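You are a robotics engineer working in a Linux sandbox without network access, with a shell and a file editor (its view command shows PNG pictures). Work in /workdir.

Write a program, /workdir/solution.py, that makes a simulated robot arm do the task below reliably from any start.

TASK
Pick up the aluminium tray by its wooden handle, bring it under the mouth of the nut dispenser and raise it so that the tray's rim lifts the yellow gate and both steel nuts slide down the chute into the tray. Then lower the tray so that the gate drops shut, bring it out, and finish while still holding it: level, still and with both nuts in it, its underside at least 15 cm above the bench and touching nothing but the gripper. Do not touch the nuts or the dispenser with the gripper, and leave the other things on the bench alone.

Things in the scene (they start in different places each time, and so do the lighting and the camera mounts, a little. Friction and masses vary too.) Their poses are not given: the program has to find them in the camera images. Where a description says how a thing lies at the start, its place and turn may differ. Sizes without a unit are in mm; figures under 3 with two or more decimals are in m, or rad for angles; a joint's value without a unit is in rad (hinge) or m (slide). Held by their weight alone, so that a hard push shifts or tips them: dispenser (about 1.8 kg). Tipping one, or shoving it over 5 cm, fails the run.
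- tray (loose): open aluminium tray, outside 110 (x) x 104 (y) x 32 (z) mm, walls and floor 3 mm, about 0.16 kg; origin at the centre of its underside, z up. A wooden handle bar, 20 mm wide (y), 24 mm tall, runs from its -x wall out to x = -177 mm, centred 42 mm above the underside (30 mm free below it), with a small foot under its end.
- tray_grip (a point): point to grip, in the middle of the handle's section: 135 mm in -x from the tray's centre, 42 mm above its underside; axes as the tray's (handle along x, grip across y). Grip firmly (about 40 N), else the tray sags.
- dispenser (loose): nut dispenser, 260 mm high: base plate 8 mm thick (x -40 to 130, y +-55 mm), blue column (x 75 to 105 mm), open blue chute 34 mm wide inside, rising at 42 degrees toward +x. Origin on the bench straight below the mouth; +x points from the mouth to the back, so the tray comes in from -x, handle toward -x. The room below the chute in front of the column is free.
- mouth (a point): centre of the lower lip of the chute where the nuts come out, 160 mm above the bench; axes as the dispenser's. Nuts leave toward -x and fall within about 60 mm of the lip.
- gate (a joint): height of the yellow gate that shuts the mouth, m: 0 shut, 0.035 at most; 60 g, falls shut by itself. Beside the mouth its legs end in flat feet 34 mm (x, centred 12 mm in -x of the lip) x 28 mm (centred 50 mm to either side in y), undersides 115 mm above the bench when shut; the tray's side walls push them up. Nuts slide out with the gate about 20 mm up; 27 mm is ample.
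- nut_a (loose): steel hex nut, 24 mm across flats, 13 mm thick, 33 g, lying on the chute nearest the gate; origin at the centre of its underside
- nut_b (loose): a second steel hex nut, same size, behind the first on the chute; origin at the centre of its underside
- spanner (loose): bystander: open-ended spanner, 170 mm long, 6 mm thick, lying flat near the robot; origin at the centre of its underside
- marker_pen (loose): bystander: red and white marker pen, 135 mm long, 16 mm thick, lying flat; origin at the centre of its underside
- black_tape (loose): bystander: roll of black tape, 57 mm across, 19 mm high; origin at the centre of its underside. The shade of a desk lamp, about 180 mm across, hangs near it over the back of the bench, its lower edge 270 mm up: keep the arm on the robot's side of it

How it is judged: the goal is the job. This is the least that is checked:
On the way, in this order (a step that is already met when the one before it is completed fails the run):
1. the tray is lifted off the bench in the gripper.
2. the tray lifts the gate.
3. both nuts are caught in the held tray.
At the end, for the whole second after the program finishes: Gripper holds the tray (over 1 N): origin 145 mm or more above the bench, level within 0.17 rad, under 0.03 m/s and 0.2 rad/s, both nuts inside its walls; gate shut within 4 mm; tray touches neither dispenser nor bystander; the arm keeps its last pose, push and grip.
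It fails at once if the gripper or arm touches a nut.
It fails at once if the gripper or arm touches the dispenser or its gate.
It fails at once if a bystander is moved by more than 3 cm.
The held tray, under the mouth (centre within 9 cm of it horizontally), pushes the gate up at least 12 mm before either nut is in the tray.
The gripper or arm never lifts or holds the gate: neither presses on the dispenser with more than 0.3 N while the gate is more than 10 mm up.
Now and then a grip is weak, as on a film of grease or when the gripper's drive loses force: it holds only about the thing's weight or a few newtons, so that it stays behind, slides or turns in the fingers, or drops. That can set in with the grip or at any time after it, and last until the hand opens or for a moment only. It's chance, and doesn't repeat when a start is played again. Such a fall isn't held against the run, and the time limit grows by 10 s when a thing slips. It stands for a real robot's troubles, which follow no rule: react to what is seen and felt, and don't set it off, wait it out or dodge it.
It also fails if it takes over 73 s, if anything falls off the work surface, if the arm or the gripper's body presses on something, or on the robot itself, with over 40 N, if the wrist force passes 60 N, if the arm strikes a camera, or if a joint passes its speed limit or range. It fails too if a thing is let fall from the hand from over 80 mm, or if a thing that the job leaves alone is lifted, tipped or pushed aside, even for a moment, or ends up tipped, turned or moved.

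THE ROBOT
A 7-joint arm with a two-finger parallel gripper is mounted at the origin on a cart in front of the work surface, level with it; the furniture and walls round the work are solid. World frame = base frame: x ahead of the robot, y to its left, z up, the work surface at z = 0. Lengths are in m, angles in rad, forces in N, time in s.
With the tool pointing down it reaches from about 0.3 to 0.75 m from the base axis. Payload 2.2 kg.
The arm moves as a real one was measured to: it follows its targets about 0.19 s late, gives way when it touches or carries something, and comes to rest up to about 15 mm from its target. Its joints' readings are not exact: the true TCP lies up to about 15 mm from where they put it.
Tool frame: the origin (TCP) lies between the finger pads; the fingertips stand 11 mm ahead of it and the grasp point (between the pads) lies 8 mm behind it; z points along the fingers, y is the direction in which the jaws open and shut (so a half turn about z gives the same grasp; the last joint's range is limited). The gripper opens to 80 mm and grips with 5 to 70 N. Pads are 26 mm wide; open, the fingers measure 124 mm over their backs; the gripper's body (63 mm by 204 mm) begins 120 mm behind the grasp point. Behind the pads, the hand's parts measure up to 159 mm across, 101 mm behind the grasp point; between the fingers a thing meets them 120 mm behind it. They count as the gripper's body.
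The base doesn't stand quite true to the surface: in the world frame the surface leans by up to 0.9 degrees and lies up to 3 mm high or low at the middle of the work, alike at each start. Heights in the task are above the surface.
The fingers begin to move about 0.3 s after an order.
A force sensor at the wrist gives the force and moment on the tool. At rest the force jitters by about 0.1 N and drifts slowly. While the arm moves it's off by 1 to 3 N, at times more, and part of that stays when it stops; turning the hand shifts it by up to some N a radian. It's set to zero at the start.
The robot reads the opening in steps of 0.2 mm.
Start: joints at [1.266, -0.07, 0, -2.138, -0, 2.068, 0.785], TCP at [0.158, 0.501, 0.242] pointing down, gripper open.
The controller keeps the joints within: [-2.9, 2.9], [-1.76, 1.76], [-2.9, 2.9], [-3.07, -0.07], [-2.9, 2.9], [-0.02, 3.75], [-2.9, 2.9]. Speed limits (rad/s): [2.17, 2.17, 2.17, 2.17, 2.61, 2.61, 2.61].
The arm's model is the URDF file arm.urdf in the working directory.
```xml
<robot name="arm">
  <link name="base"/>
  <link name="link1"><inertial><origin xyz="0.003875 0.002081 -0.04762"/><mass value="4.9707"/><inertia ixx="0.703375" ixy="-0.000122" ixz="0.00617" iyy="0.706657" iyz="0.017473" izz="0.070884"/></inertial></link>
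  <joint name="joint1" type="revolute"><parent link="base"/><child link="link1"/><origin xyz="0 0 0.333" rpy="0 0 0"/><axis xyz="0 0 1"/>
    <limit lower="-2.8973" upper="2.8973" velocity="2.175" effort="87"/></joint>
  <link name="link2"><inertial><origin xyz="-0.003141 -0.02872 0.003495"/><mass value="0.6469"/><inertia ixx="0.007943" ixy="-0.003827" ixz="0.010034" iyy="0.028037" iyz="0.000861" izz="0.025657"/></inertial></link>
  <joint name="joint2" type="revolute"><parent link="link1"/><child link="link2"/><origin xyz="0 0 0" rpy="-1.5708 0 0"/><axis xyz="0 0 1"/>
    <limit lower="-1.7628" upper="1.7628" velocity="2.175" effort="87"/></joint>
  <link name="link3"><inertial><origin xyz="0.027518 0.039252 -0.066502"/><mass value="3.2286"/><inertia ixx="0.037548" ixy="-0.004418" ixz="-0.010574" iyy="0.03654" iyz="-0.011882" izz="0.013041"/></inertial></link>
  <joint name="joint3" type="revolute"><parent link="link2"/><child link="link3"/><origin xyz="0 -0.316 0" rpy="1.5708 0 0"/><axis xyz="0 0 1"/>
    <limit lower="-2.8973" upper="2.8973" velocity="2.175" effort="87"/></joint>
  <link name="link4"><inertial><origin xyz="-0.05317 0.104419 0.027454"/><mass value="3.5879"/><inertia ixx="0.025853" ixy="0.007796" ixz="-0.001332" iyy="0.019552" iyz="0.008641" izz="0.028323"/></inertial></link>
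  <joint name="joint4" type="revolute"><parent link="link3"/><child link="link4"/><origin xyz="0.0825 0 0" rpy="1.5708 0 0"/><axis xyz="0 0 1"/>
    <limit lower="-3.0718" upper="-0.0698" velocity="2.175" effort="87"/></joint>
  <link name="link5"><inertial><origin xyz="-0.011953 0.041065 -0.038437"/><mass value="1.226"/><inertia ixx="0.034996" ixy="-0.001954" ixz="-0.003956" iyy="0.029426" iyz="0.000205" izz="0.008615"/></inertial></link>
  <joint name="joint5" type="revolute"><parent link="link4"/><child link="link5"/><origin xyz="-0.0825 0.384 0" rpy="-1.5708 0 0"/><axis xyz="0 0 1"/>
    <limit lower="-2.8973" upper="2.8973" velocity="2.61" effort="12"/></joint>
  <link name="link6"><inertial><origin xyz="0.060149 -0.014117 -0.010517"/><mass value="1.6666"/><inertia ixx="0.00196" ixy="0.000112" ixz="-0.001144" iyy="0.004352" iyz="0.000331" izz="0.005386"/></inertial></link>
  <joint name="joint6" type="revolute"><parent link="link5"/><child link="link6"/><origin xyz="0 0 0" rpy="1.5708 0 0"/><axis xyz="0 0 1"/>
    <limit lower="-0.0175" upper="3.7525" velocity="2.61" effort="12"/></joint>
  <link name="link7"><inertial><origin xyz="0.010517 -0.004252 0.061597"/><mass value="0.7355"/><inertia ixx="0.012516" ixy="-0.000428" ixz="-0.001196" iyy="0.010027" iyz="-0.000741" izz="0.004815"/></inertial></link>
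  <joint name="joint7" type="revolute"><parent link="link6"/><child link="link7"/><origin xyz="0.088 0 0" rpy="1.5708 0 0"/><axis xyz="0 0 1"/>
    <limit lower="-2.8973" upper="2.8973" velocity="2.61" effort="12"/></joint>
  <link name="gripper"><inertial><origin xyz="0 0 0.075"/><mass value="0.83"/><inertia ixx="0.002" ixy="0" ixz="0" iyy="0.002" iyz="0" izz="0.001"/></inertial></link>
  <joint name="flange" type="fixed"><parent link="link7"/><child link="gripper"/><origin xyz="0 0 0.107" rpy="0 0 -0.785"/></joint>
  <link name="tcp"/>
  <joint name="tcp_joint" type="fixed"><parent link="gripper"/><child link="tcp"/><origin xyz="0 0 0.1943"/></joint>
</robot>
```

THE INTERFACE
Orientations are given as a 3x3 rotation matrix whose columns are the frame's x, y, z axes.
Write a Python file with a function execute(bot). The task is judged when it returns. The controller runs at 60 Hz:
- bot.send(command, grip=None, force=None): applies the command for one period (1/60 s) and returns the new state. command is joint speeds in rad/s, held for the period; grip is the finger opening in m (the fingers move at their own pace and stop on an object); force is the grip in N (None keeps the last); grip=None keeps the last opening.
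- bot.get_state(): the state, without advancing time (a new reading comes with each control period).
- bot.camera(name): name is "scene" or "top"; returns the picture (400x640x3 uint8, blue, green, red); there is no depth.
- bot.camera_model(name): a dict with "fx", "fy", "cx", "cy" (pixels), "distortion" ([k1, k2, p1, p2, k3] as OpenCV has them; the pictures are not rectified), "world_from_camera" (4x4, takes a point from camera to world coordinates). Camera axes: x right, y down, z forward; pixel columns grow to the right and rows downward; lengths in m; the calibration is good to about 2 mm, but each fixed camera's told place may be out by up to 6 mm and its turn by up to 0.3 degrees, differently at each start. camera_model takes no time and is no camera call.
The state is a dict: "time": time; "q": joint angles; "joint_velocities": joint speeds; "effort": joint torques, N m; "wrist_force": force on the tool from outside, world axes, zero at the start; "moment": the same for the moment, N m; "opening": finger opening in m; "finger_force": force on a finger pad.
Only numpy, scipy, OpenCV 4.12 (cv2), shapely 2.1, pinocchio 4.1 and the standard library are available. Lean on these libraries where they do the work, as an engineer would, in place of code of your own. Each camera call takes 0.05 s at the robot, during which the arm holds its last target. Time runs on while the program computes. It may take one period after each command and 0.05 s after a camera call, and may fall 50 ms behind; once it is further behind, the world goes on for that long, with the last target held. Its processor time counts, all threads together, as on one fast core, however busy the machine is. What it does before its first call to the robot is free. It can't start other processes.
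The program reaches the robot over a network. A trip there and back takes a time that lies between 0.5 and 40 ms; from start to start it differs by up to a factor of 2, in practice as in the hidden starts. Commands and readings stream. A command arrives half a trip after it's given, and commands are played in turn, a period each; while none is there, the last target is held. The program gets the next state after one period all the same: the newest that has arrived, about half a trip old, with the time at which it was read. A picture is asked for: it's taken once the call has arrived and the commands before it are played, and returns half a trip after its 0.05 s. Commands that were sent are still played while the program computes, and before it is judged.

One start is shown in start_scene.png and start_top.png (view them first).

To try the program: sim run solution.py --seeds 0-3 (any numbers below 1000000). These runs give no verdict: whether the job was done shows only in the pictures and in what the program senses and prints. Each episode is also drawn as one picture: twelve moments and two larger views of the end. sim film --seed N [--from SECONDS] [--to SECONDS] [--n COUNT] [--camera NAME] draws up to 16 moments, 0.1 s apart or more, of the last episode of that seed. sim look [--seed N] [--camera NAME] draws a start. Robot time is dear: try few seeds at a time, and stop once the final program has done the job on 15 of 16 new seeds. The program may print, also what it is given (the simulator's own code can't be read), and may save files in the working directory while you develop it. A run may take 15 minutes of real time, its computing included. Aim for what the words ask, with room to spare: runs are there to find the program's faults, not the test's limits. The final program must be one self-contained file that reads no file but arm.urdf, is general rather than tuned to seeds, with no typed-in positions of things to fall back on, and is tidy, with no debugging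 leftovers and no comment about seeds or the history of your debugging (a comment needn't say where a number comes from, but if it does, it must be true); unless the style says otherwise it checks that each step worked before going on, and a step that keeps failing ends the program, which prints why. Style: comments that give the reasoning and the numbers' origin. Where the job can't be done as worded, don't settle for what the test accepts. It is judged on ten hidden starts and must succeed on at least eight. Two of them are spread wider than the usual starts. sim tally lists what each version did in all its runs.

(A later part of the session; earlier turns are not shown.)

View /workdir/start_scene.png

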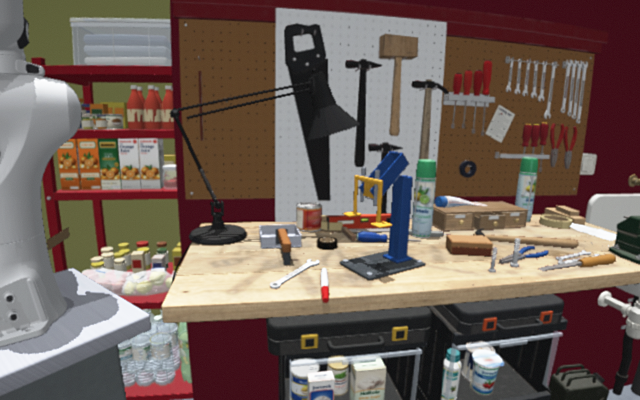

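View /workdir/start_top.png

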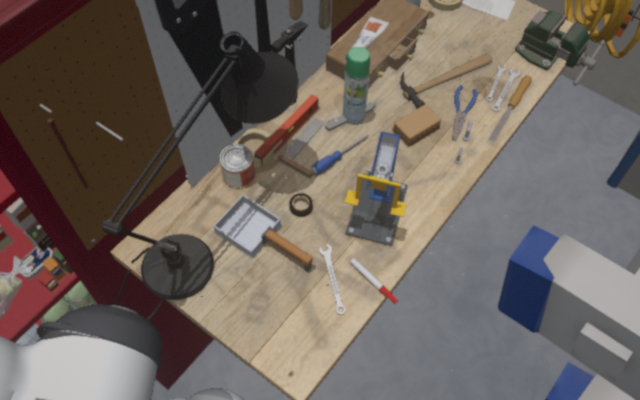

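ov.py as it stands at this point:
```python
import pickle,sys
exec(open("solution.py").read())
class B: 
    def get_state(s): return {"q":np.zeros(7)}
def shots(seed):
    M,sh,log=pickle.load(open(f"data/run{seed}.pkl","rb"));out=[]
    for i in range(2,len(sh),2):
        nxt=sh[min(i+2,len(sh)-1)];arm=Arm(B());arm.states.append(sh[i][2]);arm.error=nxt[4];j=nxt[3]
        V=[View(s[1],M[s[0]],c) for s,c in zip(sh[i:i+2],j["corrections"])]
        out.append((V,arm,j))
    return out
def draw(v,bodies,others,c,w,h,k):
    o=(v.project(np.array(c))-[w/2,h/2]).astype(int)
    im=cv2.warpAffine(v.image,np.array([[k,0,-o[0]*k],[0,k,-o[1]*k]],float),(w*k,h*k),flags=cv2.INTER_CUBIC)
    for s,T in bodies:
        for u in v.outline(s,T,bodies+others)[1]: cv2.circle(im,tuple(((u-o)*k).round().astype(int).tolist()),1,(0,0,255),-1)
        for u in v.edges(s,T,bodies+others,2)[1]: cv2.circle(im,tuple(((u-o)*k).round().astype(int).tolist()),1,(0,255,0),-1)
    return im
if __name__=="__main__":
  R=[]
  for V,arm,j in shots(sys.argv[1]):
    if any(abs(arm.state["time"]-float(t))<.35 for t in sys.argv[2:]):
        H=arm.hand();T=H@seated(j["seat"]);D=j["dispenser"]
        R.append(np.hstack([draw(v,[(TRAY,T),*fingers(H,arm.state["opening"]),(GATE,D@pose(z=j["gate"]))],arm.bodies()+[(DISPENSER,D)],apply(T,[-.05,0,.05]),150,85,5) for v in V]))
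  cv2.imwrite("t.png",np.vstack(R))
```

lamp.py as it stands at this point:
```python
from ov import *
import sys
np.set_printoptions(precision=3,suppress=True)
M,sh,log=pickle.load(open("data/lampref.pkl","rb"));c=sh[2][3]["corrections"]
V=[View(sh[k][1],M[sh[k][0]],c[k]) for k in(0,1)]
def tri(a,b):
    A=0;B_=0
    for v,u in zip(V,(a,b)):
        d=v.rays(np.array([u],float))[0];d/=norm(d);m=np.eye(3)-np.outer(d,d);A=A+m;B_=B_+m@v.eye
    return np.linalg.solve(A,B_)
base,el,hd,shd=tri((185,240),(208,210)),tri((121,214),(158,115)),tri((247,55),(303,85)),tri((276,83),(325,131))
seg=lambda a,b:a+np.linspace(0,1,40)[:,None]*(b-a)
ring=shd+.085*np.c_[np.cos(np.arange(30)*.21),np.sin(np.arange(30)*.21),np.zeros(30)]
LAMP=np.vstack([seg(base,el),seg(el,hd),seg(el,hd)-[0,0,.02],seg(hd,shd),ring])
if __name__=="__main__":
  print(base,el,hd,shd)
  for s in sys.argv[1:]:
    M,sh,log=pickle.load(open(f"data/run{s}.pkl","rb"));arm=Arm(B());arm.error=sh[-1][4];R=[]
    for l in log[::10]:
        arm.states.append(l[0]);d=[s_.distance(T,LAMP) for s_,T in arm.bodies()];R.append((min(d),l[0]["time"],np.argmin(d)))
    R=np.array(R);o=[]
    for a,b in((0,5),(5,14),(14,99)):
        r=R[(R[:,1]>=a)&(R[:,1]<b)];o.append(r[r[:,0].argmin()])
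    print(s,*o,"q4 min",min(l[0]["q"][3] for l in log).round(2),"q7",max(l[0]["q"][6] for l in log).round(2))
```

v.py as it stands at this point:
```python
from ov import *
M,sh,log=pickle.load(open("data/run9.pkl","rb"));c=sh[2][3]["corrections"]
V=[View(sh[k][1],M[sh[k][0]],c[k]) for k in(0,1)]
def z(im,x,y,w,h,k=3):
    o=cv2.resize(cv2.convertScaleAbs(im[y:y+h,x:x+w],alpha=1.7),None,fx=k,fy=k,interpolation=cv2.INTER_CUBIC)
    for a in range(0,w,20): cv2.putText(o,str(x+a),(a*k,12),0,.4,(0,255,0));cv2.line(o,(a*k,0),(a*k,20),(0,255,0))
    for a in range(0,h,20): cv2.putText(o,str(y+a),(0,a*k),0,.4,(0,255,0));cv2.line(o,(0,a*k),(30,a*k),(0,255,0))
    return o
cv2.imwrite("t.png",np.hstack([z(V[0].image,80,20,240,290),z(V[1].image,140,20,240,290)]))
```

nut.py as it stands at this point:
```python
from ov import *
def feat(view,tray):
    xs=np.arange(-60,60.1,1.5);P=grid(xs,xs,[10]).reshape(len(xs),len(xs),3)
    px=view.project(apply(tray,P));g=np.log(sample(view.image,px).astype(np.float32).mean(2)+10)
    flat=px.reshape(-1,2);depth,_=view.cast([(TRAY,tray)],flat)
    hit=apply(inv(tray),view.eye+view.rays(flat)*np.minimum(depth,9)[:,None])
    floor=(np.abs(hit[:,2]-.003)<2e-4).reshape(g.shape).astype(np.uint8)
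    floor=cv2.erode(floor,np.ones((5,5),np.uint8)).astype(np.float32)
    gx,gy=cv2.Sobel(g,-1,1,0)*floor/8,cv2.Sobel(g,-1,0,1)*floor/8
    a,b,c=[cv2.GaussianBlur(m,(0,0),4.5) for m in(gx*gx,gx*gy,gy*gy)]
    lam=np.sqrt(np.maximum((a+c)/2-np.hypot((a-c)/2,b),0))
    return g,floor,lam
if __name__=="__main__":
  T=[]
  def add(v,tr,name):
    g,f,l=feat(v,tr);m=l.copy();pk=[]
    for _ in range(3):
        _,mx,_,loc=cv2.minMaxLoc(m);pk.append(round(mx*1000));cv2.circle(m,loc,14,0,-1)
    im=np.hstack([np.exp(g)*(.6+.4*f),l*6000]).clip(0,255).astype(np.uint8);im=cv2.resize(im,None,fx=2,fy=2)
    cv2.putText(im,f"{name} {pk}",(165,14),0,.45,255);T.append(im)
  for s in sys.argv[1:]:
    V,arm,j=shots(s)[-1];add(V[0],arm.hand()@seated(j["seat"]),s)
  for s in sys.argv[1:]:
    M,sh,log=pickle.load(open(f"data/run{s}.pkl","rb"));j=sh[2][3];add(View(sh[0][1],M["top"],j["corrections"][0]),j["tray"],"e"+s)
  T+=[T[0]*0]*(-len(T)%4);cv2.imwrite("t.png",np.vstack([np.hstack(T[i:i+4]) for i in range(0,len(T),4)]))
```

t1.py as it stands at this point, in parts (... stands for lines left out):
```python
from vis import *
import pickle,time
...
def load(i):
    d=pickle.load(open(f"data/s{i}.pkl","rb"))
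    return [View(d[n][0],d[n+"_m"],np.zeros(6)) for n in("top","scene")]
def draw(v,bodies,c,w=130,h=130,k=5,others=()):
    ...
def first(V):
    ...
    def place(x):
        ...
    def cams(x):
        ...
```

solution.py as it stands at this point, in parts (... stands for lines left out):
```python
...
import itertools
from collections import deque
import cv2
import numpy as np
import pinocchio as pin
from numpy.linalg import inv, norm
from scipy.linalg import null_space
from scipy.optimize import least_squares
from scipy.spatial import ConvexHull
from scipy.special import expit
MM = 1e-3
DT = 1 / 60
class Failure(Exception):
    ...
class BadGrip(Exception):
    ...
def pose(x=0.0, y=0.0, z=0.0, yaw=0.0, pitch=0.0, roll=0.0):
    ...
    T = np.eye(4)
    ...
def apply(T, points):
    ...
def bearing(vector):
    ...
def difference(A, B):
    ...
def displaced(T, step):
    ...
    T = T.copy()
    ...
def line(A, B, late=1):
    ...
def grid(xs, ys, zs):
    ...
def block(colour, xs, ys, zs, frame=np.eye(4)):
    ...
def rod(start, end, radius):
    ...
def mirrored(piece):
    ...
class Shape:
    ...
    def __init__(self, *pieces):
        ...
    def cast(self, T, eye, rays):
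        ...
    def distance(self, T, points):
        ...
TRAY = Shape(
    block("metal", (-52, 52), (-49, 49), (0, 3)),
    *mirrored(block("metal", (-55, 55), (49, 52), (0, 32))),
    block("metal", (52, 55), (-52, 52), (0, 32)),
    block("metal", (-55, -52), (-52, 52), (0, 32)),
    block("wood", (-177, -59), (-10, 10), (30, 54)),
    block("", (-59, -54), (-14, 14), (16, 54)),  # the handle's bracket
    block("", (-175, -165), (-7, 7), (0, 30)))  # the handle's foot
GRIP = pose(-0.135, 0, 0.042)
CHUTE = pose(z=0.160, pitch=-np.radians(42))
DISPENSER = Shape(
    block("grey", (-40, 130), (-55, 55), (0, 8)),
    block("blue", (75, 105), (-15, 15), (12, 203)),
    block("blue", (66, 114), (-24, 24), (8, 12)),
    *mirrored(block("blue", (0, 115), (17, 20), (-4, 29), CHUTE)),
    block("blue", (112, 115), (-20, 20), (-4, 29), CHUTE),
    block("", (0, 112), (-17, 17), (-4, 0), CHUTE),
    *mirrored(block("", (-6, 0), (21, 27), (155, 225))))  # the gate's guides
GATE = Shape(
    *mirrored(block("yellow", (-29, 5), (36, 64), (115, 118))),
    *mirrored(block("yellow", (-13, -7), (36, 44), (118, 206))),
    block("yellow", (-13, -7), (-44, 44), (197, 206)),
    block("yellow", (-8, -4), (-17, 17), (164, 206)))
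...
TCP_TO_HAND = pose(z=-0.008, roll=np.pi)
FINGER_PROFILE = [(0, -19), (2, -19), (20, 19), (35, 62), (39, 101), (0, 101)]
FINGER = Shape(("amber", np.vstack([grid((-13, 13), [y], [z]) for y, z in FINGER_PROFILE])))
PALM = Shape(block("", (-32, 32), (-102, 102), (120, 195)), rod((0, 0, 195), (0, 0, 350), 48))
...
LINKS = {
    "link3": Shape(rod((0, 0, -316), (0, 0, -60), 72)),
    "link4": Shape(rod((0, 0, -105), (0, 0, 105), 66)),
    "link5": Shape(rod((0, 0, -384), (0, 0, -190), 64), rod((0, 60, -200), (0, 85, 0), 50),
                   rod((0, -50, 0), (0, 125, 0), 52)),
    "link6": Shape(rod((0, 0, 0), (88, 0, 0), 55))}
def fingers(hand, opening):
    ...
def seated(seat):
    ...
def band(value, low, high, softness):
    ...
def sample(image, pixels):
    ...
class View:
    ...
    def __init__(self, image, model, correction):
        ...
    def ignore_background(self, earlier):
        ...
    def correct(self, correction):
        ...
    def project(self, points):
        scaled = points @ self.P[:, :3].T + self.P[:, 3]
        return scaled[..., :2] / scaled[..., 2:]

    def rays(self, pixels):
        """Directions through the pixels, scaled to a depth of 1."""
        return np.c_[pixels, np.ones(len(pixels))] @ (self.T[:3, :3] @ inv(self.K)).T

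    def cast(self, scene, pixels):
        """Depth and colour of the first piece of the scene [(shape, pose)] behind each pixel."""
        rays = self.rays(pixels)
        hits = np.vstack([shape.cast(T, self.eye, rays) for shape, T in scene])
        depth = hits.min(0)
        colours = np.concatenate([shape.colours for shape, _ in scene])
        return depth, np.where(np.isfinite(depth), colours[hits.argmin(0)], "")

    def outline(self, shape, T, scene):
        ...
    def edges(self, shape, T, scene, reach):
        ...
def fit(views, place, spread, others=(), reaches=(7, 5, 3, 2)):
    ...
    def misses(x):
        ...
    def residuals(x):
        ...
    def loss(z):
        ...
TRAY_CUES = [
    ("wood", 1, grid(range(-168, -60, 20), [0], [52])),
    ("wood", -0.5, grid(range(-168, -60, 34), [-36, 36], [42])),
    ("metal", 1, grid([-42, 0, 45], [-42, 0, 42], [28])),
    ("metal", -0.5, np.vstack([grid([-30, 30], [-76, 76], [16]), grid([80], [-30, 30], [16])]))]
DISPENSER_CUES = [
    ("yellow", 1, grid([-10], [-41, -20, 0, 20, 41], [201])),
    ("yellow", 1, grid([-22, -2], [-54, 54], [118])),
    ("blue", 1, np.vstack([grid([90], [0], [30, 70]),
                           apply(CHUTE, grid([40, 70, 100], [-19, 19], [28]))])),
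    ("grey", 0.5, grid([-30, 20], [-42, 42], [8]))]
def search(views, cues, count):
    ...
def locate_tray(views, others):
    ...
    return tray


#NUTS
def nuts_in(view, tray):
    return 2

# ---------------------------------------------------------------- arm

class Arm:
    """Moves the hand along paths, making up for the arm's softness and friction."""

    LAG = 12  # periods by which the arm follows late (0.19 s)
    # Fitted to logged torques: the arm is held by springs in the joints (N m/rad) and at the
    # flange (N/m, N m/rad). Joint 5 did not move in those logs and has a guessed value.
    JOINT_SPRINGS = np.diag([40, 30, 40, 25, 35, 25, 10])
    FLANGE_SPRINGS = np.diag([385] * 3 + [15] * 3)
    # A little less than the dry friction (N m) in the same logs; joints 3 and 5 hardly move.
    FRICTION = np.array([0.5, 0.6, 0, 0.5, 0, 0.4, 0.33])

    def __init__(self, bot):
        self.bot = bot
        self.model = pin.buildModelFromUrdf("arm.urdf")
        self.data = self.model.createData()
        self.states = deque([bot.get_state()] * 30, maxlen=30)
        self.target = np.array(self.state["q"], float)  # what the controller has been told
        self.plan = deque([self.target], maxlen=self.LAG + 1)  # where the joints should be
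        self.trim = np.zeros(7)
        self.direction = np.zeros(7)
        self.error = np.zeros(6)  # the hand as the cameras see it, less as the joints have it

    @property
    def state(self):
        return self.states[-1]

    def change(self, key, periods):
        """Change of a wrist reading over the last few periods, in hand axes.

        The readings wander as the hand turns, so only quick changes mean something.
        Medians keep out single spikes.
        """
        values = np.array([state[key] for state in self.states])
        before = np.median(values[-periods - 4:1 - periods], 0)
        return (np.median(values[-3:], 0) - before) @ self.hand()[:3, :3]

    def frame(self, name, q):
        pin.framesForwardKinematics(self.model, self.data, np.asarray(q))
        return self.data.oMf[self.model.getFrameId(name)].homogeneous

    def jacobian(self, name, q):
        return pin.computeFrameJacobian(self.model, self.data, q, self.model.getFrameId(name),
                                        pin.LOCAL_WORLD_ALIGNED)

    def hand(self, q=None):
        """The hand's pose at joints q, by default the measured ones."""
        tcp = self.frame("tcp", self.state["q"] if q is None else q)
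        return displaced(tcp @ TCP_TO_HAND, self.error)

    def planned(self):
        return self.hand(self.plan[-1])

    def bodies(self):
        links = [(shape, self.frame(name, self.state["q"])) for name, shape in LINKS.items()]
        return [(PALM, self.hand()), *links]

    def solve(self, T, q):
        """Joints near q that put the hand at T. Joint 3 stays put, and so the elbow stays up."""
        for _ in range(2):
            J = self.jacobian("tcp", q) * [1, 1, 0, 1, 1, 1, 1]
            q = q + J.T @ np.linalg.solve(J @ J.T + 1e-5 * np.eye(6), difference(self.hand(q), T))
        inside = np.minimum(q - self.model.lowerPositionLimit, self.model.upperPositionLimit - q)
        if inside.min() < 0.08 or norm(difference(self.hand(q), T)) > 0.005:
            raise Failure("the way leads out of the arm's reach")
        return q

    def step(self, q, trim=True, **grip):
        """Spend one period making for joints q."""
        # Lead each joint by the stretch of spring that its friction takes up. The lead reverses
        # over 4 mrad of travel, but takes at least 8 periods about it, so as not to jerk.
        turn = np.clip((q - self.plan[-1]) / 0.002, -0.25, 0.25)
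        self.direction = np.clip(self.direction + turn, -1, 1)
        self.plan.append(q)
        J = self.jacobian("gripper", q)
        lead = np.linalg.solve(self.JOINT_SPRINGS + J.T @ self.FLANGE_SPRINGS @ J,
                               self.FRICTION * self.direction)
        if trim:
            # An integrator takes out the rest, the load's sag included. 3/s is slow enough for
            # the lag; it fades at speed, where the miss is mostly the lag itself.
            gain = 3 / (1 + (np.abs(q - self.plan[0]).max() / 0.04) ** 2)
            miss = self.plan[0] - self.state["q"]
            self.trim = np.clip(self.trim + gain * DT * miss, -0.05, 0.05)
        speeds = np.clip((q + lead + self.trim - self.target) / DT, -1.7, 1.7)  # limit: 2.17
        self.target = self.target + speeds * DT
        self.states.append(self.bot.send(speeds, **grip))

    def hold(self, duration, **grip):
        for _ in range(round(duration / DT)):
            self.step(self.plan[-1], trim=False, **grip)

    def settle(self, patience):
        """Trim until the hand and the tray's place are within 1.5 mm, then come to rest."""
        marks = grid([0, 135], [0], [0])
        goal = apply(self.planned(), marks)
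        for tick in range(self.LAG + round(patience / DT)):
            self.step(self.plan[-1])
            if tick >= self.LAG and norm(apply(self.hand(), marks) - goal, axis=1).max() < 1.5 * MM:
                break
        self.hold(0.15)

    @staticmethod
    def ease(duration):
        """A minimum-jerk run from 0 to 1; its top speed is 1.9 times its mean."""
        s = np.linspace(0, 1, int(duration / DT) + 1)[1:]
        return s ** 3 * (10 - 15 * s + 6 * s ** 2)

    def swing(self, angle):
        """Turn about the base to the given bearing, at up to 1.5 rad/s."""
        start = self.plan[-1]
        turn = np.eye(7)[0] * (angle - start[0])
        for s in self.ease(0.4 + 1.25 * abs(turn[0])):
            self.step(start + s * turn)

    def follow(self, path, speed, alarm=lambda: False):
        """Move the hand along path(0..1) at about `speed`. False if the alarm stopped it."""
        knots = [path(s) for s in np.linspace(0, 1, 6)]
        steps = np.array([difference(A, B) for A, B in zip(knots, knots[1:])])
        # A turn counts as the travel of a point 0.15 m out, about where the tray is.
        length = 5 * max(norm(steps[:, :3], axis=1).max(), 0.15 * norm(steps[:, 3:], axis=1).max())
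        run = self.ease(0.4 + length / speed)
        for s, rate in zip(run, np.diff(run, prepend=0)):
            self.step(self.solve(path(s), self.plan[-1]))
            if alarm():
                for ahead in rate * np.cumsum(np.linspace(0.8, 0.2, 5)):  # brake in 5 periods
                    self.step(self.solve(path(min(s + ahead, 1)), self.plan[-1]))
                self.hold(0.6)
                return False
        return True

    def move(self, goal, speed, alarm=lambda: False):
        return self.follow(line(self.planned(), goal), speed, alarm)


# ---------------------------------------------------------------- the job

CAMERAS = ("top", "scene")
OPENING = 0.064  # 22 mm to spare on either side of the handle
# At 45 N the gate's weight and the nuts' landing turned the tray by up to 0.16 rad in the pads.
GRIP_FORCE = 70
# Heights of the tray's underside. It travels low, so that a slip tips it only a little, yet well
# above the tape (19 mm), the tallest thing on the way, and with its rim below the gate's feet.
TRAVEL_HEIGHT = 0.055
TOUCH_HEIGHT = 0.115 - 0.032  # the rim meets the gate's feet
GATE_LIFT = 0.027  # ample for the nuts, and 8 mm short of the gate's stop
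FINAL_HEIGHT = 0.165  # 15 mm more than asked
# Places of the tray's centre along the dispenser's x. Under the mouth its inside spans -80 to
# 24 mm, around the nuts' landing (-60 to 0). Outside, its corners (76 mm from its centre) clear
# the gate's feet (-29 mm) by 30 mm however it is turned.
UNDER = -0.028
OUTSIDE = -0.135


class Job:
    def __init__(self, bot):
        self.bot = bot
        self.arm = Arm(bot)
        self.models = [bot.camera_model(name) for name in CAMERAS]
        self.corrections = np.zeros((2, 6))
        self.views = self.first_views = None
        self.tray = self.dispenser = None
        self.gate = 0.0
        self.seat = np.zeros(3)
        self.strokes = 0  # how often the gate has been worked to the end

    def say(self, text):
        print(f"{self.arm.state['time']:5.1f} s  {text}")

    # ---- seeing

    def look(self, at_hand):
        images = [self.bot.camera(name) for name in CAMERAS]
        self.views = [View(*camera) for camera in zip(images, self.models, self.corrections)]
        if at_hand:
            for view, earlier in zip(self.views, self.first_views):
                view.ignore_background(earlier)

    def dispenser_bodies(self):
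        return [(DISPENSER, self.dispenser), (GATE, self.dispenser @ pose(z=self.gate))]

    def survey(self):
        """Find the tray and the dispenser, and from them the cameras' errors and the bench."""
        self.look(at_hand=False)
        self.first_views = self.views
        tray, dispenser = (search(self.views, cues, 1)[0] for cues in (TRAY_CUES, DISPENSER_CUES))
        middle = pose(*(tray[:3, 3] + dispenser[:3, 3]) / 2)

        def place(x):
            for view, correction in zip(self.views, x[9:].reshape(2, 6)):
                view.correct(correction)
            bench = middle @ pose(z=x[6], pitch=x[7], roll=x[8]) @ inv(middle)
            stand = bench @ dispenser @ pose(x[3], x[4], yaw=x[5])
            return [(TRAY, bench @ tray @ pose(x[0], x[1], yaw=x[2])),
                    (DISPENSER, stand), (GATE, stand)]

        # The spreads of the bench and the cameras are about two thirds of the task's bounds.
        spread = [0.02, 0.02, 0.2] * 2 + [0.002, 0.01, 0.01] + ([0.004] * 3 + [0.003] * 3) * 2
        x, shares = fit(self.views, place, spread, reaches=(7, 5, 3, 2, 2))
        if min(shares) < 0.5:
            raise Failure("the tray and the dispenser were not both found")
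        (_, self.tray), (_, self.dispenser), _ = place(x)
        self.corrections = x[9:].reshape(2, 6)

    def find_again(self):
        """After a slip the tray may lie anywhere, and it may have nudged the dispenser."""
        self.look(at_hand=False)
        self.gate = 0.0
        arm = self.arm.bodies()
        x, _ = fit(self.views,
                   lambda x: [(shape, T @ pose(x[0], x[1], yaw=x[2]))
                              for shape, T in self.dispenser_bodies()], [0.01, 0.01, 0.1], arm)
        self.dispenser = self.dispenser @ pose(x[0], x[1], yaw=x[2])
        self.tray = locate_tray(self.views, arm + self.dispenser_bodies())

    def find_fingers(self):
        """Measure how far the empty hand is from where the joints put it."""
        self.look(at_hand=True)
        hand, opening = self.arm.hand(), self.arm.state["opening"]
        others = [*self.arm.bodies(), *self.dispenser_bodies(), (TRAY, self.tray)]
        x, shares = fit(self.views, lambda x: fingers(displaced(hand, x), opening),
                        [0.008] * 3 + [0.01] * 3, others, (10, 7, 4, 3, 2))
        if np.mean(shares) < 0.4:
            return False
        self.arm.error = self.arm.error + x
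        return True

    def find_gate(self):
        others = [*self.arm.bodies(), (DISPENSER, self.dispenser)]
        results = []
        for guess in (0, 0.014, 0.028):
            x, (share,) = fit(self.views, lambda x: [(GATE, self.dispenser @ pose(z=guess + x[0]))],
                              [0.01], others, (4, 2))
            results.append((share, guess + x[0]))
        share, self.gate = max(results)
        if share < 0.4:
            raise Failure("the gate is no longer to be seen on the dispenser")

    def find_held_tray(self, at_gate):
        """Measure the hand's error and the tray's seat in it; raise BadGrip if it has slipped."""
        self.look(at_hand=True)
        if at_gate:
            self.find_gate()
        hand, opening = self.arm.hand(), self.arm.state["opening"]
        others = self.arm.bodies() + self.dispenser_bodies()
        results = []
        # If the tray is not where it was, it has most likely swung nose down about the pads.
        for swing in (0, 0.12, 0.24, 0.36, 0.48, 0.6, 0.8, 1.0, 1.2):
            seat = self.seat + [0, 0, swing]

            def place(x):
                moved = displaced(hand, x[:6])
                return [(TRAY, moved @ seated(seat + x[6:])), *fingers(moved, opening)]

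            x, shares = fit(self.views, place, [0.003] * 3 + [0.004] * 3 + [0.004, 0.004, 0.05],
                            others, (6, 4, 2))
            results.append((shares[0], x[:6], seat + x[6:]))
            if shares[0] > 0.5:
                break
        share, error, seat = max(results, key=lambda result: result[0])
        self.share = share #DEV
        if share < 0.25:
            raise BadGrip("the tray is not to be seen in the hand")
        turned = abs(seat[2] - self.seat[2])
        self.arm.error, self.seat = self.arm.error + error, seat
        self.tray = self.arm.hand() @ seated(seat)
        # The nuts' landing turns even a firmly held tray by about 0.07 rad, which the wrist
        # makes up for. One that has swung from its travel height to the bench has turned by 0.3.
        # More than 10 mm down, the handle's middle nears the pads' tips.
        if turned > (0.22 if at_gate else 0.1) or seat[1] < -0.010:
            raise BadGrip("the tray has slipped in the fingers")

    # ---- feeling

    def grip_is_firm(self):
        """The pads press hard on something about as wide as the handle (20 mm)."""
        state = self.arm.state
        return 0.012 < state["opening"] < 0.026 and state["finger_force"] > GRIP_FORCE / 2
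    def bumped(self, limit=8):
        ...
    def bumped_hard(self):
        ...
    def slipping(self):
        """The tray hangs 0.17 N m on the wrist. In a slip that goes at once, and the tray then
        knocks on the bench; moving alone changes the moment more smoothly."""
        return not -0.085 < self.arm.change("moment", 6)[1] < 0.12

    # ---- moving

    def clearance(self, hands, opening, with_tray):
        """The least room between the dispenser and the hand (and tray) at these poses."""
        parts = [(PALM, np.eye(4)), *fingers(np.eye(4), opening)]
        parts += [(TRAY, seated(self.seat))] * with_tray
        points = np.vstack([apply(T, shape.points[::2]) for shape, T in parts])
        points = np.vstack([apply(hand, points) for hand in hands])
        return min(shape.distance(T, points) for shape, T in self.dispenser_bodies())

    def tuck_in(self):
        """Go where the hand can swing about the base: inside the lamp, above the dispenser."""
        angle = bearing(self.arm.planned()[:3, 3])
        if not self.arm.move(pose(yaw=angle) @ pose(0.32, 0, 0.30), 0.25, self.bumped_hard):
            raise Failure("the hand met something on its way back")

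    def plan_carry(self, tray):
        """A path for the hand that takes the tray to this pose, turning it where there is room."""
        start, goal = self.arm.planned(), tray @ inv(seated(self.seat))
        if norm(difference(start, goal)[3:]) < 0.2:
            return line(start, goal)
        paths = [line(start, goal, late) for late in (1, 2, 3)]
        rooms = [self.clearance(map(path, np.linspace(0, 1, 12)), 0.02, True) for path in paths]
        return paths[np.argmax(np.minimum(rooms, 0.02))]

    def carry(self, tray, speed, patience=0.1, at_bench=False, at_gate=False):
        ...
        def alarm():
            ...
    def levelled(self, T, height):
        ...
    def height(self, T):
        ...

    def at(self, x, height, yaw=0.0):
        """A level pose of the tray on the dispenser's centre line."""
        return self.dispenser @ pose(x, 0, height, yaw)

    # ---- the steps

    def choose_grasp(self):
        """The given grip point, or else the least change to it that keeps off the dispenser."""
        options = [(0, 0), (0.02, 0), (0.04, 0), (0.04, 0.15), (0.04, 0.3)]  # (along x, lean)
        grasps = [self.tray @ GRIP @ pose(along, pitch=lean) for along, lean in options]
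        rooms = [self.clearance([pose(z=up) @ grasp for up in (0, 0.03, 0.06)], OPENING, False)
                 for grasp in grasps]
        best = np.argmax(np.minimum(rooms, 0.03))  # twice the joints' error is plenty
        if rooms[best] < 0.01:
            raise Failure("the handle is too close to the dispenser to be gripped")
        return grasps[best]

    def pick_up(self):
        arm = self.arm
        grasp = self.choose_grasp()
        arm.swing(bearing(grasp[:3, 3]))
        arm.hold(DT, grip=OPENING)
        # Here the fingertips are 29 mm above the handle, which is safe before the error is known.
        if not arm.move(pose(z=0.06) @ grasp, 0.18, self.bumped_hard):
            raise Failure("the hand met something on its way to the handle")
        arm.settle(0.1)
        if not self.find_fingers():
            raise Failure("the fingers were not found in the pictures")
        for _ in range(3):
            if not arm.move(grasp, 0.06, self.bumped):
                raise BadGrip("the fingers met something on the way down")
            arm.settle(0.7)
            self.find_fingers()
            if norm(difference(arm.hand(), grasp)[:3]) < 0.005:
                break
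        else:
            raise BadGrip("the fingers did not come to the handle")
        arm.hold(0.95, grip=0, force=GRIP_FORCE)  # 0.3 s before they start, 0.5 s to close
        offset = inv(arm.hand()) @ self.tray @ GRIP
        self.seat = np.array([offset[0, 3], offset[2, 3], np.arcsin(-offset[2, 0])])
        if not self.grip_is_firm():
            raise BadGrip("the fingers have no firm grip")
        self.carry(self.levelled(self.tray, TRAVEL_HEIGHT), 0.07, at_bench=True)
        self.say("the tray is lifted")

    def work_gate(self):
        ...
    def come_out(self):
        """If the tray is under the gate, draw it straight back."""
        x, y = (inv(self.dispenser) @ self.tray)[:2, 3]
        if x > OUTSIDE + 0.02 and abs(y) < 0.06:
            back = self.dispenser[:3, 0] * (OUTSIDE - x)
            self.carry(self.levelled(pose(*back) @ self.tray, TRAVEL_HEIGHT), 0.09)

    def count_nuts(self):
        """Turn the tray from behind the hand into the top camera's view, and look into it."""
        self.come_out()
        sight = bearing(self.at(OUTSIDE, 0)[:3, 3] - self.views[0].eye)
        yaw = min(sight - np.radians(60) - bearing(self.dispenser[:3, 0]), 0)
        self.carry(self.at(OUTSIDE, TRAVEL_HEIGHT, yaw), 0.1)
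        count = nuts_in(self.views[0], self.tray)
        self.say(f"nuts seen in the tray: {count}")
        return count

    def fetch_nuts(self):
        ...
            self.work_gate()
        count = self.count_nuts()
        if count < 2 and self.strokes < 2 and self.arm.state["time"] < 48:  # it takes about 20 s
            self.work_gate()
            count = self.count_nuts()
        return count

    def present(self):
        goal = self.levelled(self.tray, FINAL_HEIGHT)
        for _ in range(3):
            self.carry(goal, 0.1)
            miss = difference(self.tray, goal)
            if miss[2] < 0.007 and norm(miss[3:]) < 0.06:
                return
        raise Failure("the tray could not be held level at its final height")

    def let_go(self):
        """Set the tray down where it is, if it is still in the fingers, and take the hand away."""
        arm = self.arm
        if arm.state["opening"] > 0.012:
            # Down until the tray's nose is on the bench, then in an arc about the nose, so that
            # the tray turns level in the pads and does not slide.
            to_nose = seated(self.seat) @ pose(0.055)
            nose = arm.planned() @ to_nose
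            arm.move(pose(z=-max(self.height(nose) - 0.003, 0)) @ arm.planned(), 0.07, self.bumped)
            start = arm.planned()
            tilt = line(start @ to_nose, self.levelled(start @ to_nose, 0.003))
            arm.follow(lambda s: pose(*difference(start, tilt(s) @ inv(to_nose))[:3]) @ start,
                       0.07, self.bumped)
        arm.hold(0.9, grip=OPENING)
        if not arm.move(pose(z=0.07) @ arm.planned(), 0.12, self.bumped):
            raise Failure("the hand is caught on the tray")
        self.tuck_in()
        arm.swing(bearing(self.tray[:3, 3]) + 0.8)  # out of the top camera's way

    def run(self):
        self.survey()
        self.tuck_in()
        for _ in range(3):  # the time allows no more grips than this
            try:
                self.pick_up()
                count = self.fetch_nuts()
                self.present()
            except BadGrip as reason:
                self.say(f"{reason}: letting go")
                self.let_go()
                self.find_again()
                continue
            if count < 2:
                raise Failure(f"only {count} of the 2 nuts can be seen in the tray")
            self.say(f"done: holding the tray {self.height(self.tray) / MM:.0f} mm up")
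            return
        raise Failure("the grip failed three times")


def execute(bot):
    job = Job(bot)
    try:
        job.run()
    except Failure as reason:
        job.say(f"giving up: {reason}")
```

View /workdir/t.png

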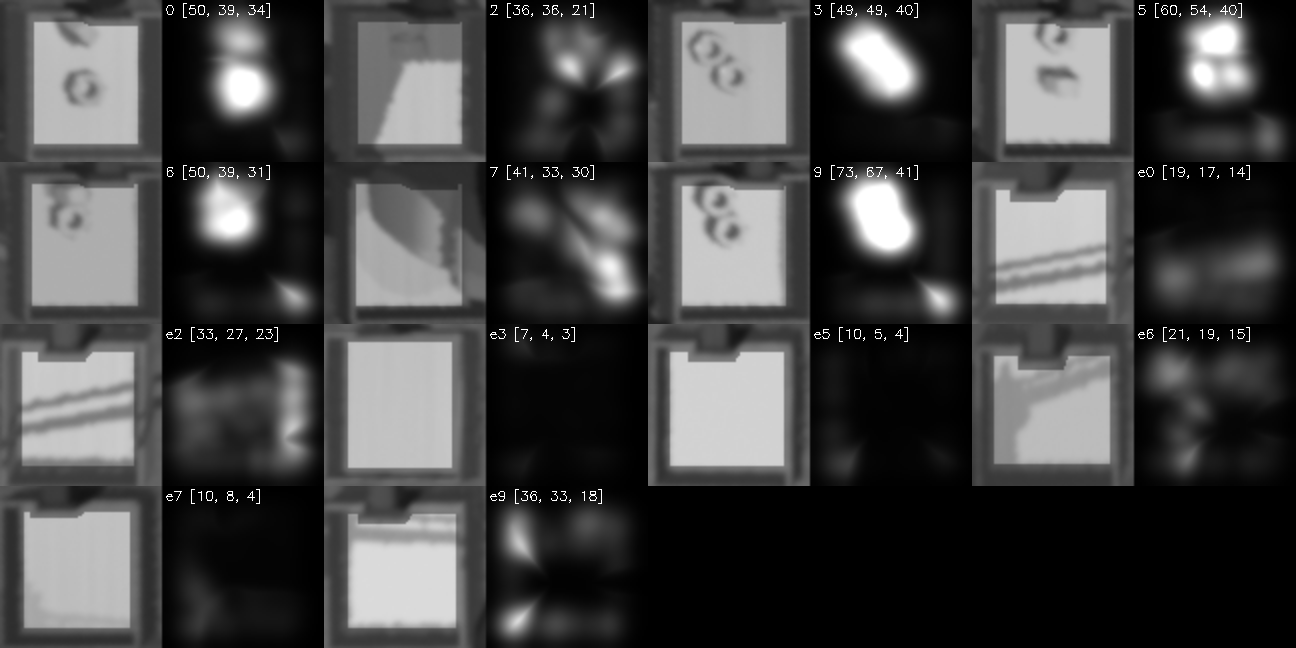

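```bash
cd /workdir; cat > nut.py <<'E'
from ov import *
def feat(view,tray,others=()):
    xs=np.arange(-60,60.1,1.5);P=grid(xs,xs,[10]).reshape(len(xs),len(xs),3)
    px=view.project(apply(tray,P));g=np.log(sample(view.image.astype(np.float32).mean(2),px)+10)
    flat=px.reshape(-1,2);depth,_=view.cast([(TRAY,tray),*others],flat)
    hit=apply(inv(tray),view.eye+view.rays(flat)*np.minimum(depth,9)[:,None])
    floor=(np.abs(hit[:,2]-.003)<2e-4).reshape(g.shape).astype(np.uint8)
    floor=cv2.erode(floor,np.ones((3,3),np.uint8)).astype(np.float32)
    bh=cv2.morphologyEx(g,cv2.MORPH_BLACKHAT,cv2.getStructuringElement(cv2.MORPH_ELLIPSE,(11,11)))
    m=np.clip((bh-.025)/.04,0,1)*floor
    return g,floor,m
def chute(v,D):
    P=grid(np.arange(10,70,1.),np.arange(-12,12.1,1),[11]).reshape(60,25,3)
    return np.log(sample(v.image.astype(np.float32).mean(2),v.project(apply(D@CHUTE,P)))+10)
if __name__=="__main__":
  T=[];C=[]
  def add(v,tr,name,o=()):
    g,f,l=feat(v,tr,o);m=l.copy();pk=[]
    for _ in range(3):
        _,mx,_,loc=cv2.minMaxLoc(cv2.GaussianBlur(m,(0,0),4));k=np.zeros_like(m);cv2.circle(k,loc,11,1,-1);pk.append(round(float((m*k).sum()*2.25)));m*=1-k
    im=np.hstack([np.exp(g)*(.6+.4*f),l*255]).clip(0,255).astype(np.uint8);im=cv2.resize(im,None,fx=2,fy=2)
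    cv2.putText(im,f"{name} {pk}",(165,155),0,.42,255);T.append(im)
  for s in sys.argv[1:]:
    V,arm,j=shots(s)[-1];add(V[0],arm.hand()@seated(j["seat"]),s,arm.bodies())
    M,sh,log=pickle.load(open(f"data/run{s}.pkl","rb"));j=sh[2][3];v0=View(sh[0][1],M["top"],j["corrections"][0]);add(v0,j["tray"],"e"+s)
    C.append(cv2.resize(np.exp(np.vstack([chute(v,j["dispenser"])[::-1] for v in(v0,V[0])])).clip(0,255).astype(np.uint8),None,fx=3,fy=3))
  T+=[T[0]*0]*(-len(T)%4);a=np.vstack([np.hstack(T[i:i+4]) for i in range(0,len(T),4)]);c=np.hstack(C)[:,:a.shape[1]]
  cv2.imwrite("t.png",np.vstack([a,np.pad(c,((0,0),(0,a.shape[1]-c.shape[1])))]))
E
python3 nut.py 0 2 3 5 6 7 9
```

View /workdir/t.png

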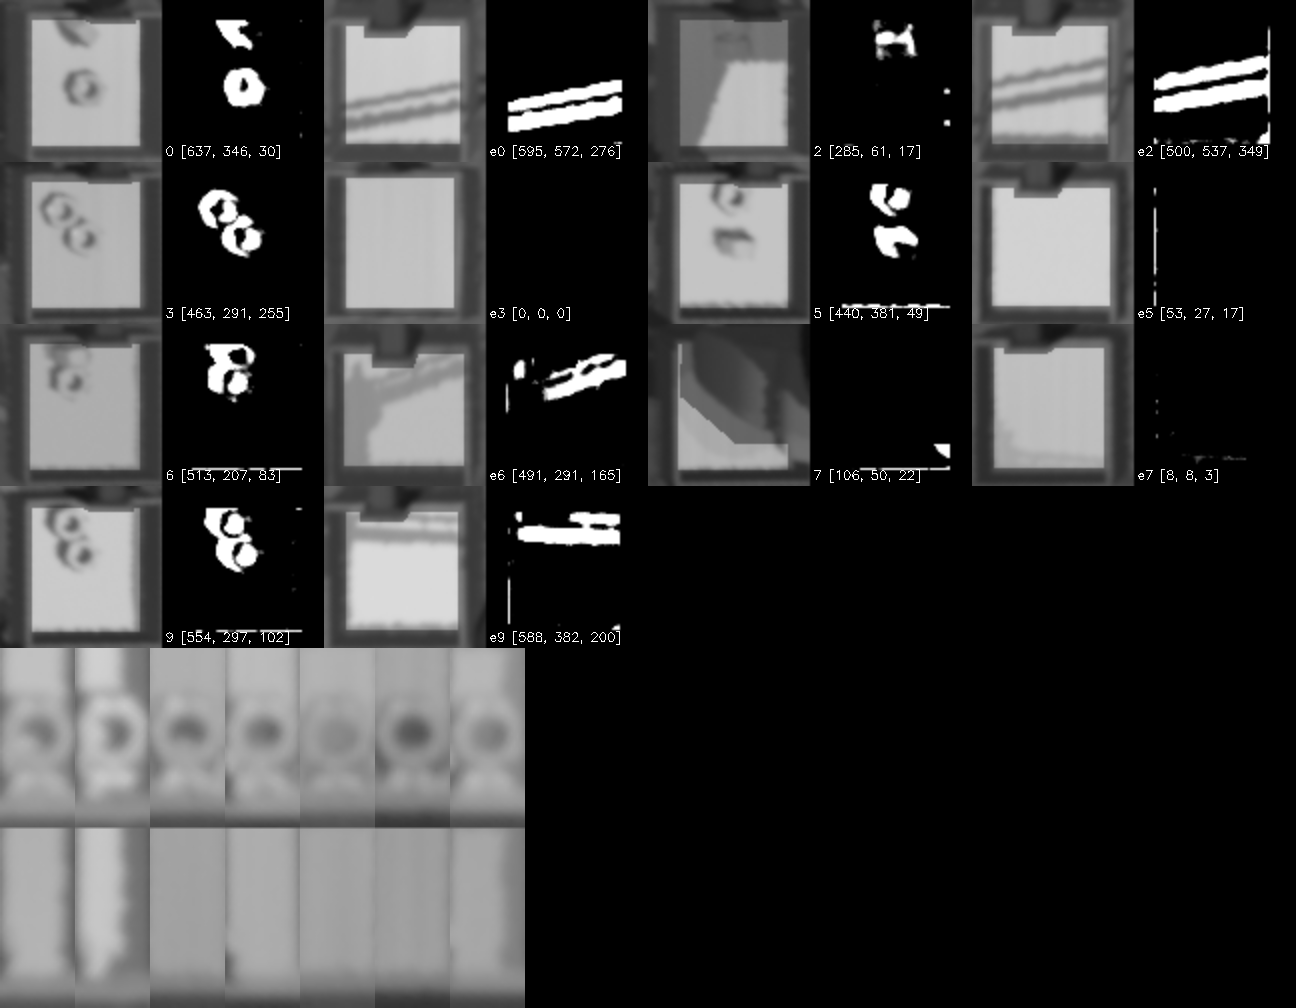

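```bash
cd /workdir; python3 - <<'E'
s=open("solution.py").read()
def rep(a,b,n=1):
    global s
    assert s.count(a)==n,(a,s.count(a)); s=s.replace(a,b)
def between(a,b,new):
    global s
    i=s.index(a);j=s.index(b,i);s=s[:i]+new+s[j:]
between("#NUTS","# ---------------------------------------------------------------- arm",'''def nuts_in_tray(view, tray, others):
    """How many nuts can be made out on the tray's floor; one close under a wall may be missed.

    Steel and aluminium are the same grey, but a nut's hole and flanks make thin dark marks,
    which a black-hat filter tells from the broad shadows of the hand and the walls.
    """
    cell = 1.5  # mm
    span = np.arange(-60, 61, cell)
    shade, pixels = view.patch(tray, span, span, 10)
    pixels = pixels.reshape(-1, 2)
    depth, _ = view.cast([(TRAY, tray), *others], pixels)
    hits = apply(inv(tray), view.eye + view.rays(pixels) * np.minimum(depth, 9)[:, None])
    floor = (np.abs(hits[:, 2] - 3 * MM) < 0.2 * MM).reshape(shade.shape).astype(np.float32)
    disc = cv2.getStructuringElement(cv2.MORPH_ELLIPSE, (11, 11))
    marks = np.clip((cv2.morphologyEx(shade, cv2.MORPH_BLACKHAT, disc) - 0.025) / 0.04, 0, 1)
    marks *= cv2.erode(floor, np.ones((3, 3)))
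    for count in range(2):
        centre = cv2.minMaxLoc(cv2.GaussianBlur(marks, (0, 0), 4))[3]
        before = marks.sum()
        cv2.circle(marks, centre, 12, 0, -1)  # 18 mm: all of one nut, however it lies
        if (before - marks.sum()) * cell ** 2 < 150:  # nuts gave 200 to 640 mm2, bare floor 50
            return count
    return 2


def chute_pattern(view, dispenser):
    """Contrast along the chute just behind the gate, where the last nut would lie.

    The bare chute and its walls' shadows look the same all the way along; a nut does not.
    """
    shade, _ = view.patch(dispenser @ CHUTE, np.arange(22, 38), np.arange(-8, 9), 11)
    return np.std(shade - shade.mean(0))


''')
rep('''    def cast(self, scene, pixels):''','''    def patch(self, T, xs, ys, z):
        """Log brightness on a grid (mm) in the plane z of frame T, and the grid's pixels."""
        pixels = self.project(apply(T, grid(xs, ys, [z]))).reshape(len(xs), len(ys), 2)
        return np.log(sample(self.image.astype(np.float32), pixels).mean(2) + 10), pixels

    def cast(self, scene, pixels):''')
rep('''    @staticmethod
    def ease''','''    def relax(self):
        """Stop pressing on anything: drop the trim and make for where the arm already is."""
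        start, here, trim = self.plan[-1], np.array(self.state["q"]), self.trim
        for s in self.ease(0.3):
            self.trim = (1 - s) * trim
            self.step(start + s * (here - start), trim=False)

    @staticmethod
    def ease''')
between("# At 45 N the gate","# Heights of the tray",'''# Held at the given grip point, the tray turned in the pads under the gate and the landing nuts:
# by up to 0.16 rad at 45 N, and still by up to 0.14 rad at 70 N. So it is gripped with all the
# force there is, and at least 25 mm nearer to its load, which is about the handle's middle.
GRIP_FORCE = 70
# The grasps to choose from: (m nearer the tray, rad of lean toward it). The later ones take the
# hand's body away from a dispenser that stands by the handle's end; at 52 mm the pads are still
# 11 mm from the bracket. Leaning comes last, as it takes the wrist toward the lamp.
GRASPS = [(0.025, 0), (0.04, 0), (0.052, 0), (0.052, 0.1), (0.052, 0.2), (0.052, 0.3)]
# The wrist makes up for a turned tray by leaning back, but only so far: the elbow is nearly folded.
MOST_LEAN = 0.18
''')
rep('''# the gate's feet (-29 mm) by 30 mm however it is turned.
UNDER = -0.028
OUTSIDE = -0.135
''','''# the gate's feet (-29 mm) by 30 mm however it is turned. At the end it is further back still,
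# which keeps the raised hand on the robot's side of the lamp.
UNDER = -0.028
OUTSIDE = -0.135
AWAY = -0.185
''')
rep("        self.tray = self.dispenser = None\n","        self.tray = self.dispenser = None\n        self.home = None  # where the tray stood at first: the one place known to be free\n")
rep("        self.corrections = x[9:].reshape(2, 6)\n","        self.corrections = x[9:].reshape(2, 6)\n        self.home = self.tray\n")
between("        turned = abs(seat[2]","    # ---- feeling",'''        slid, turned = norm(seat[:2] - self.seat[:2]), abs(seat[2] - self.seat[2])
        self.arm.error, self.seat = self.arm.error + error, seat
        self.tray = self.arm.hand() @ seated(seat)
        # Looks agree to about 3 mm and 0.03 rad. The nuts' landing turns even a firmly held tray;
        # one that has swung from its travel height to the bench has turned by over 0.3 rad.
        if slid > 0.008 or turned > (0.2 if at_gate else 0.1):
            raise BadGrip("the tray has slipped in the fingers")

''')
rep("hangs 0.17 N m on","hangs about 0.13 N m on")
between("    def clearance(","    def tuck_in",'''    def clearance(self, hands, opening, with_tray):
        """The least room between the dispenser and the hand (and tray) at these poses."""
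        parts = [(PALM, np.eye(4)), *fingers(np.eye(4), opening)]
        parts += [(TRAY, seated(self.seat))] * with_tray
        rooms = []
        # Both ways round, as an edge of either may face a flat side of the other.
        for these, those, frames in ((parts, self.dispenser_bodies(), hands),
                                     (self.dispenser_bodies(), parts, inv(hands))):
            points = np.vstack([apply(T, shape.points[::3]) for shape, T in these])
            points = np.vstack([apply(frame, points) for frame in frames])
            rooms += [shape.distance(T, points) for shape, T in those]
        return min(rooms)

''')
rep('''        start, goal = self.arm.planned(), tray @ inv(seated(self.seat))
        if norm(difference(start, goal)[3:]) < 0.2:
            return line(start, goal)
        paths = [line(start, goal, late) for late in (1, 2, 3)]
        rooms = [self.clearance(map(path, np.linspace(0, 1, 12)), 0.02, True) for path in paths]
        return paths[np.argmax(np.minimum(rooms, 0.02))]
''','''        droop = pose(pitch=max(self.seat[2] - MOST_LEAN, 0))
        start, goal = self.arm.planned(), tray @ droop @ inv(seated(self.seat))
        if abs(difference(start, goal)[5]) < 0.2:
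            return line(start, goal)
        options = []
        for late in (1, 2, 3):
            path = line(start, goal, late)
            room = self.clearance([path(s) for s in np.linspace(0.1, 0.9, 9)], 0.02, True)
            options.append((room, path))
            if room > 0.018:
                break
        return max(options, key=lambda option: option[0])[1]
''')
between("    def choose_grasp","    def pick_up",'''    def choose_grasp(self):
        """The first of GRASPS that keeps well off the dispenser, or else the roomiest."""
        options = []
        for along, lean in GRASPS:
            grasp = self.tray @ GRIP @ pose(along, pitch=lean)
            room = self.clearance([pose(z=up) @ grasp for up in (0, 0.03, 0.06)], OPENING, False)
            options.append((room, grasp))
            if room > 0.02:  # the hand strays by up to 8 mm on its way down and up
                break
        room, grasp = max(options, key=lambda option: option[0])
        if room < 0.008:
            raise Failure("the handle is too close to the dispenser to be gripped")
        return grasp

''')
between("    def count_nuts(self):","def execute",'''    def present(self):
        """Raise the tray, turned from behind the hand so that the top camera can see into it."""
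        self.come_out()
        sight = bearing(self.at(AWAY, 0)[:3, 3] - self.views[0].eye)
        goal = self.at(AWAY, FINAL_HEIGHT, sight - np.radians(75) - bearing(self.dispenser[:3, 0]))
        for _ in range(2):
            self.carry(goal, 0.1)
            miss = difference(self.tray, goal)
            if miss[2] < 0.007 and norm(miss[3:5]) < 0.08:  # half of the margins
                return
        raise BadGrip("the tray sits too crooked to be held level")

    def fetch_nuts(self):
        """Work the gate, a second time if a nut has stayed behind, and end up presenting them."""
        if not self.strokes:
            self.work_gate()
        while True:
            self.present()
            top = self.views[0]
            count = nuts_in_tray(top, self.tray, self.arm.bodies())
            loaded = chute_pattern(self.first_views[0], self.first_dispenser)
            chute_is_empty = chute_pattern(top, self.dispenser) < loaded / 2
            self.say(f"nuts made out in the tray: {count}; "
                     f"the chute looks {'empty' if chute_is_empty else 'occupied'}")
            if count == 2 or chute_is_empty:
                return count
            if self.strokes > 1 or self.arm.state["time"] > 50:  # another round takes about 18 s
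                raise Failure("a nut stays in the chute")
            self.work_gate()

    def take_home(self):
        """Carry a slipped tray back to its first place, if the grip holds again.

        Anywhere else it might come to stand on a bystander, and the pen rolls.
        """
        if norm(difference(self.tray, self.home)[:2]) < 0.02 or not self.grip_is_firm():
            return
        try:
            # The look after this lift shows whether the grip does hold.
            self.carry(self.levelled(self.tray, TRAVEL_HEIGHT), 0.07, at_bench=True)
            self.come_out()
            self.carry(self.at(OUTSIDE, TRAVEL_HEIGHT), 0.13)
            self.carry(self.levelled(self.home, TRAVEL_HEIGHT), 0.13)
        except BadGrip as reason:
            self.say(f"{reason}: it has to go down here")

    def set_down(self):
        """Lower the tray until its nose is on the bench, and then in an arc about the nose, so
        that it turns level in the pads and does not slide."""
        arm = self.arm
        unloaded = np.median([state["wrist_force"][2] for state in arm.states])

        def pressing():
            # The bench takes the tray's weight, and about 4 N more to turn it in a firm grip.
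            return np.median([state["wrist_force"][2] for state in arm.states][-5:]) > unloaded + 7

        to_nose = seated(self.seat) @ pose(0.055)
        drop = max(self.height(arm.planned() @ to_nose) - 0.002, 0)
        if arm.move(pose(z=-drop) @ arm.planned(), 0.06, pressing):
            start = arm.planned()
            tilt = line(start @ to_nose, self.levelled(start @ to_nose, 0.002))
            arm.follow(lambda s: pose(*difference(start, tilt(s) @ inv(to_nose))[:3]) @ start,
                       0.05, pressing)
            arm.hold(0.3)
        arm.relax()  # or a tray that rests on something would be flicked away as it is let go

    def let_go(self):
        """Get rid of the tray, if it is still in the fingers, and take the hand out of the view."""
        arm = self.arm
        self.take_home()
        if arm.state["opening"] > 0.012:
            self.set_down()
        arm.hold(0.8, grip=OPENING)
        if not arm.move(pose(z=0.06) @ arm.planned(), 0.12, self.bumped):
            raise Failure("the hand is caught on the tray")
        self.tuck_in()
        arm.swing(bearing(self.tray[:3, 3]) + 0.8)

    def run(self):
        self.survey()
        self.tuck_in()
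        for _ in range(3):  # the time allows no more grips than this
            try:
                self.pick_up()
                count = self.fetch_nuts()
            except BadGrip as reason:
                self.say(f"{reason}: gripping anew")
                self.let_go()
                self.find_again()
                continue
            self.say(f"finished, holding the tray {self.height(self.tray) / MM:.0f} mm up"
                     + ("" if count == 2 else "; that both nuts are in it is not confirmed"))
            return
        raise Failure("the grip failed three times")


''')
rep("        self.home = self.tray\n","        self.home = self.tray\n        self.loaded_chute = chute_pattern(self.views[0], self.dispenser)\n")
rep("            loaded = chute_pattern(self.first_views[0], self.first_dispenser)\n","")
rep("< loaded / 2","< self.loaded_chute / 2")
rep("        self.gate = 0.0\n        self.seat","        self.loaded_chute = None\n        self.gate = 0.0\n        self.seat")
open("solution.py","w").write(s)
E
cat > v.py <<'E'
from ov import *
import lamp,time
np.set_printoptions(precision=0,suppress=True)
for s in (0,2,3,5,6,7,9):
    V,arm,j=shots(s)[-1];M,sh,log=pickle.load(open(f"data/run{s}.pkl","rb"));v0=View(sh[0][1],M["top"],j["corrections"][0])
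    print(s,"%.4f %.4f"%(chute_pattern(v0,j["dispenser"]),chute_pattern(V[0],j["dispenser"])),nuts_in_tray(V[0],arm.hand()@seated(j["seat"]),arm.bodies()))
class F(B):
    def __init__(s,d): s.d=d
    def get_state(s): return s.d["s"]
    def camera(s,n): return s.d[n][0]
    def camera_model(s,n): return s.d[n+"_m"]
for i in range(14):
    J=Job(F(pickle.load(open(f"data/s{i}.pkl","rb"))));t=time.process_time();J.survey();t1=time.process_time();g=J.choose_grasp();t2=time.process_time()
    r=[J.clearance([pose(z=u)@J.tray@GRIP@pose(a,pitch=l) for u in(0,.03,.06)],OPENING,False) for a,l in GRASPS]
    J.arm.error=np.array([-.002,.007,-.006,0,0,0]);q=np.array([-.3,0,0,-2.4,0,2.4,0]);L=[]
    for u in(0,.06):
        for _ in range(5):
            try:q=J.arm.solve(pose(z=u)@g,q)
            except Failure:q=q*.5+.5*np.array([-.3,.1,0,-2.4,0,2.5,.4-bearing(g[:3,0])])
        J.arm.states.append({"q":q});L.append(min(s_.distance(T,lamp.LAMP) for s_,T in J.arm.bodies()))
    print(i,np.array(r)*1000,difference(np.eye(4),inv(J.tray@GRIP)@g)[[0,4]]*1000,"lamp",np.array(L)*1000,"%.2f %.2f"%(t1-t,t2-t1),"%.4f"%J.loaded_chute)
E
OMP_NUM_THREADS=1 python3 v.py
```

```text
0 0.0430 0.0178 2
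2 0.0678 0.0767 1
3 0.0457 0.0182 2
5 0.0463 0.0170 2
6 0.0469 0.0259 2
7 0.0768 0.0223 0
9 0.0664 0.0212 2
0 [44. 45. 49. 48. 46. 45.] [25.  0.] lamp [74. 70.] 0.37 0.00 0.0425
1 [34. 34. 37. 38. 34. 36.] [25.  0.] lamp [85. 81.] 0.39 0.00 0.0657
2 [36. 38. 41. 38. 37. 37.] [25. -0.] lamp [144. 135.] 0.36 0.00 0.0681
3 [44. 54. 65. 73. 76. 76.] [25.  0.] lamp [58. 38.] 0.37 0.00 0.0460
4 [ 6. 11. 18. 30. 35. 41.] [ 52. 100.] lamp [42.  9.] 0.38 0.00 0.0472
5 [88. 86. 85. 82. 81. 80.] [25.  0.] lamp [105. 102.] 0.37 0.00 0.0467
6 [46. 46. 55. 64. 66. 66.] [25. -0.] lamp [35. 37.] 0.36 0.00 0.0472
7 [ 7. 22. 34. 40. 41. 42.] [40.  0.] lamp [58. 49.] 0.38 0.00 0.0770
8 [44. 44. 44. 47. 54. 63.] [25.  0.] lamp [118. 113.] 0.38 0.00 0.0455
9 [73. 85. 84. 84. 84. 88.] [25.  0.] lamp [58. 58.] 0.36 0.00 0.0666
10 [44. 49. 61. 70. 80. 76.] [25.  0.] lamp [67. 67.] 0.37 0.00 0.0477
11 [ 56.  66.  75.  85.  95. 100.] [25.  0.] lamp [84. 84.] 0.38 0.00 0.0518
12 [63. 64. 65. 64. 64. 66.] [25.  0.] lamp [125. 125.] 0.37 0.00 0.0496
13 [ 65.  80.  88. 100. 108. 103.] [25.  0.] lamp [51.  8.] 0.37 0.00 0.0481
```

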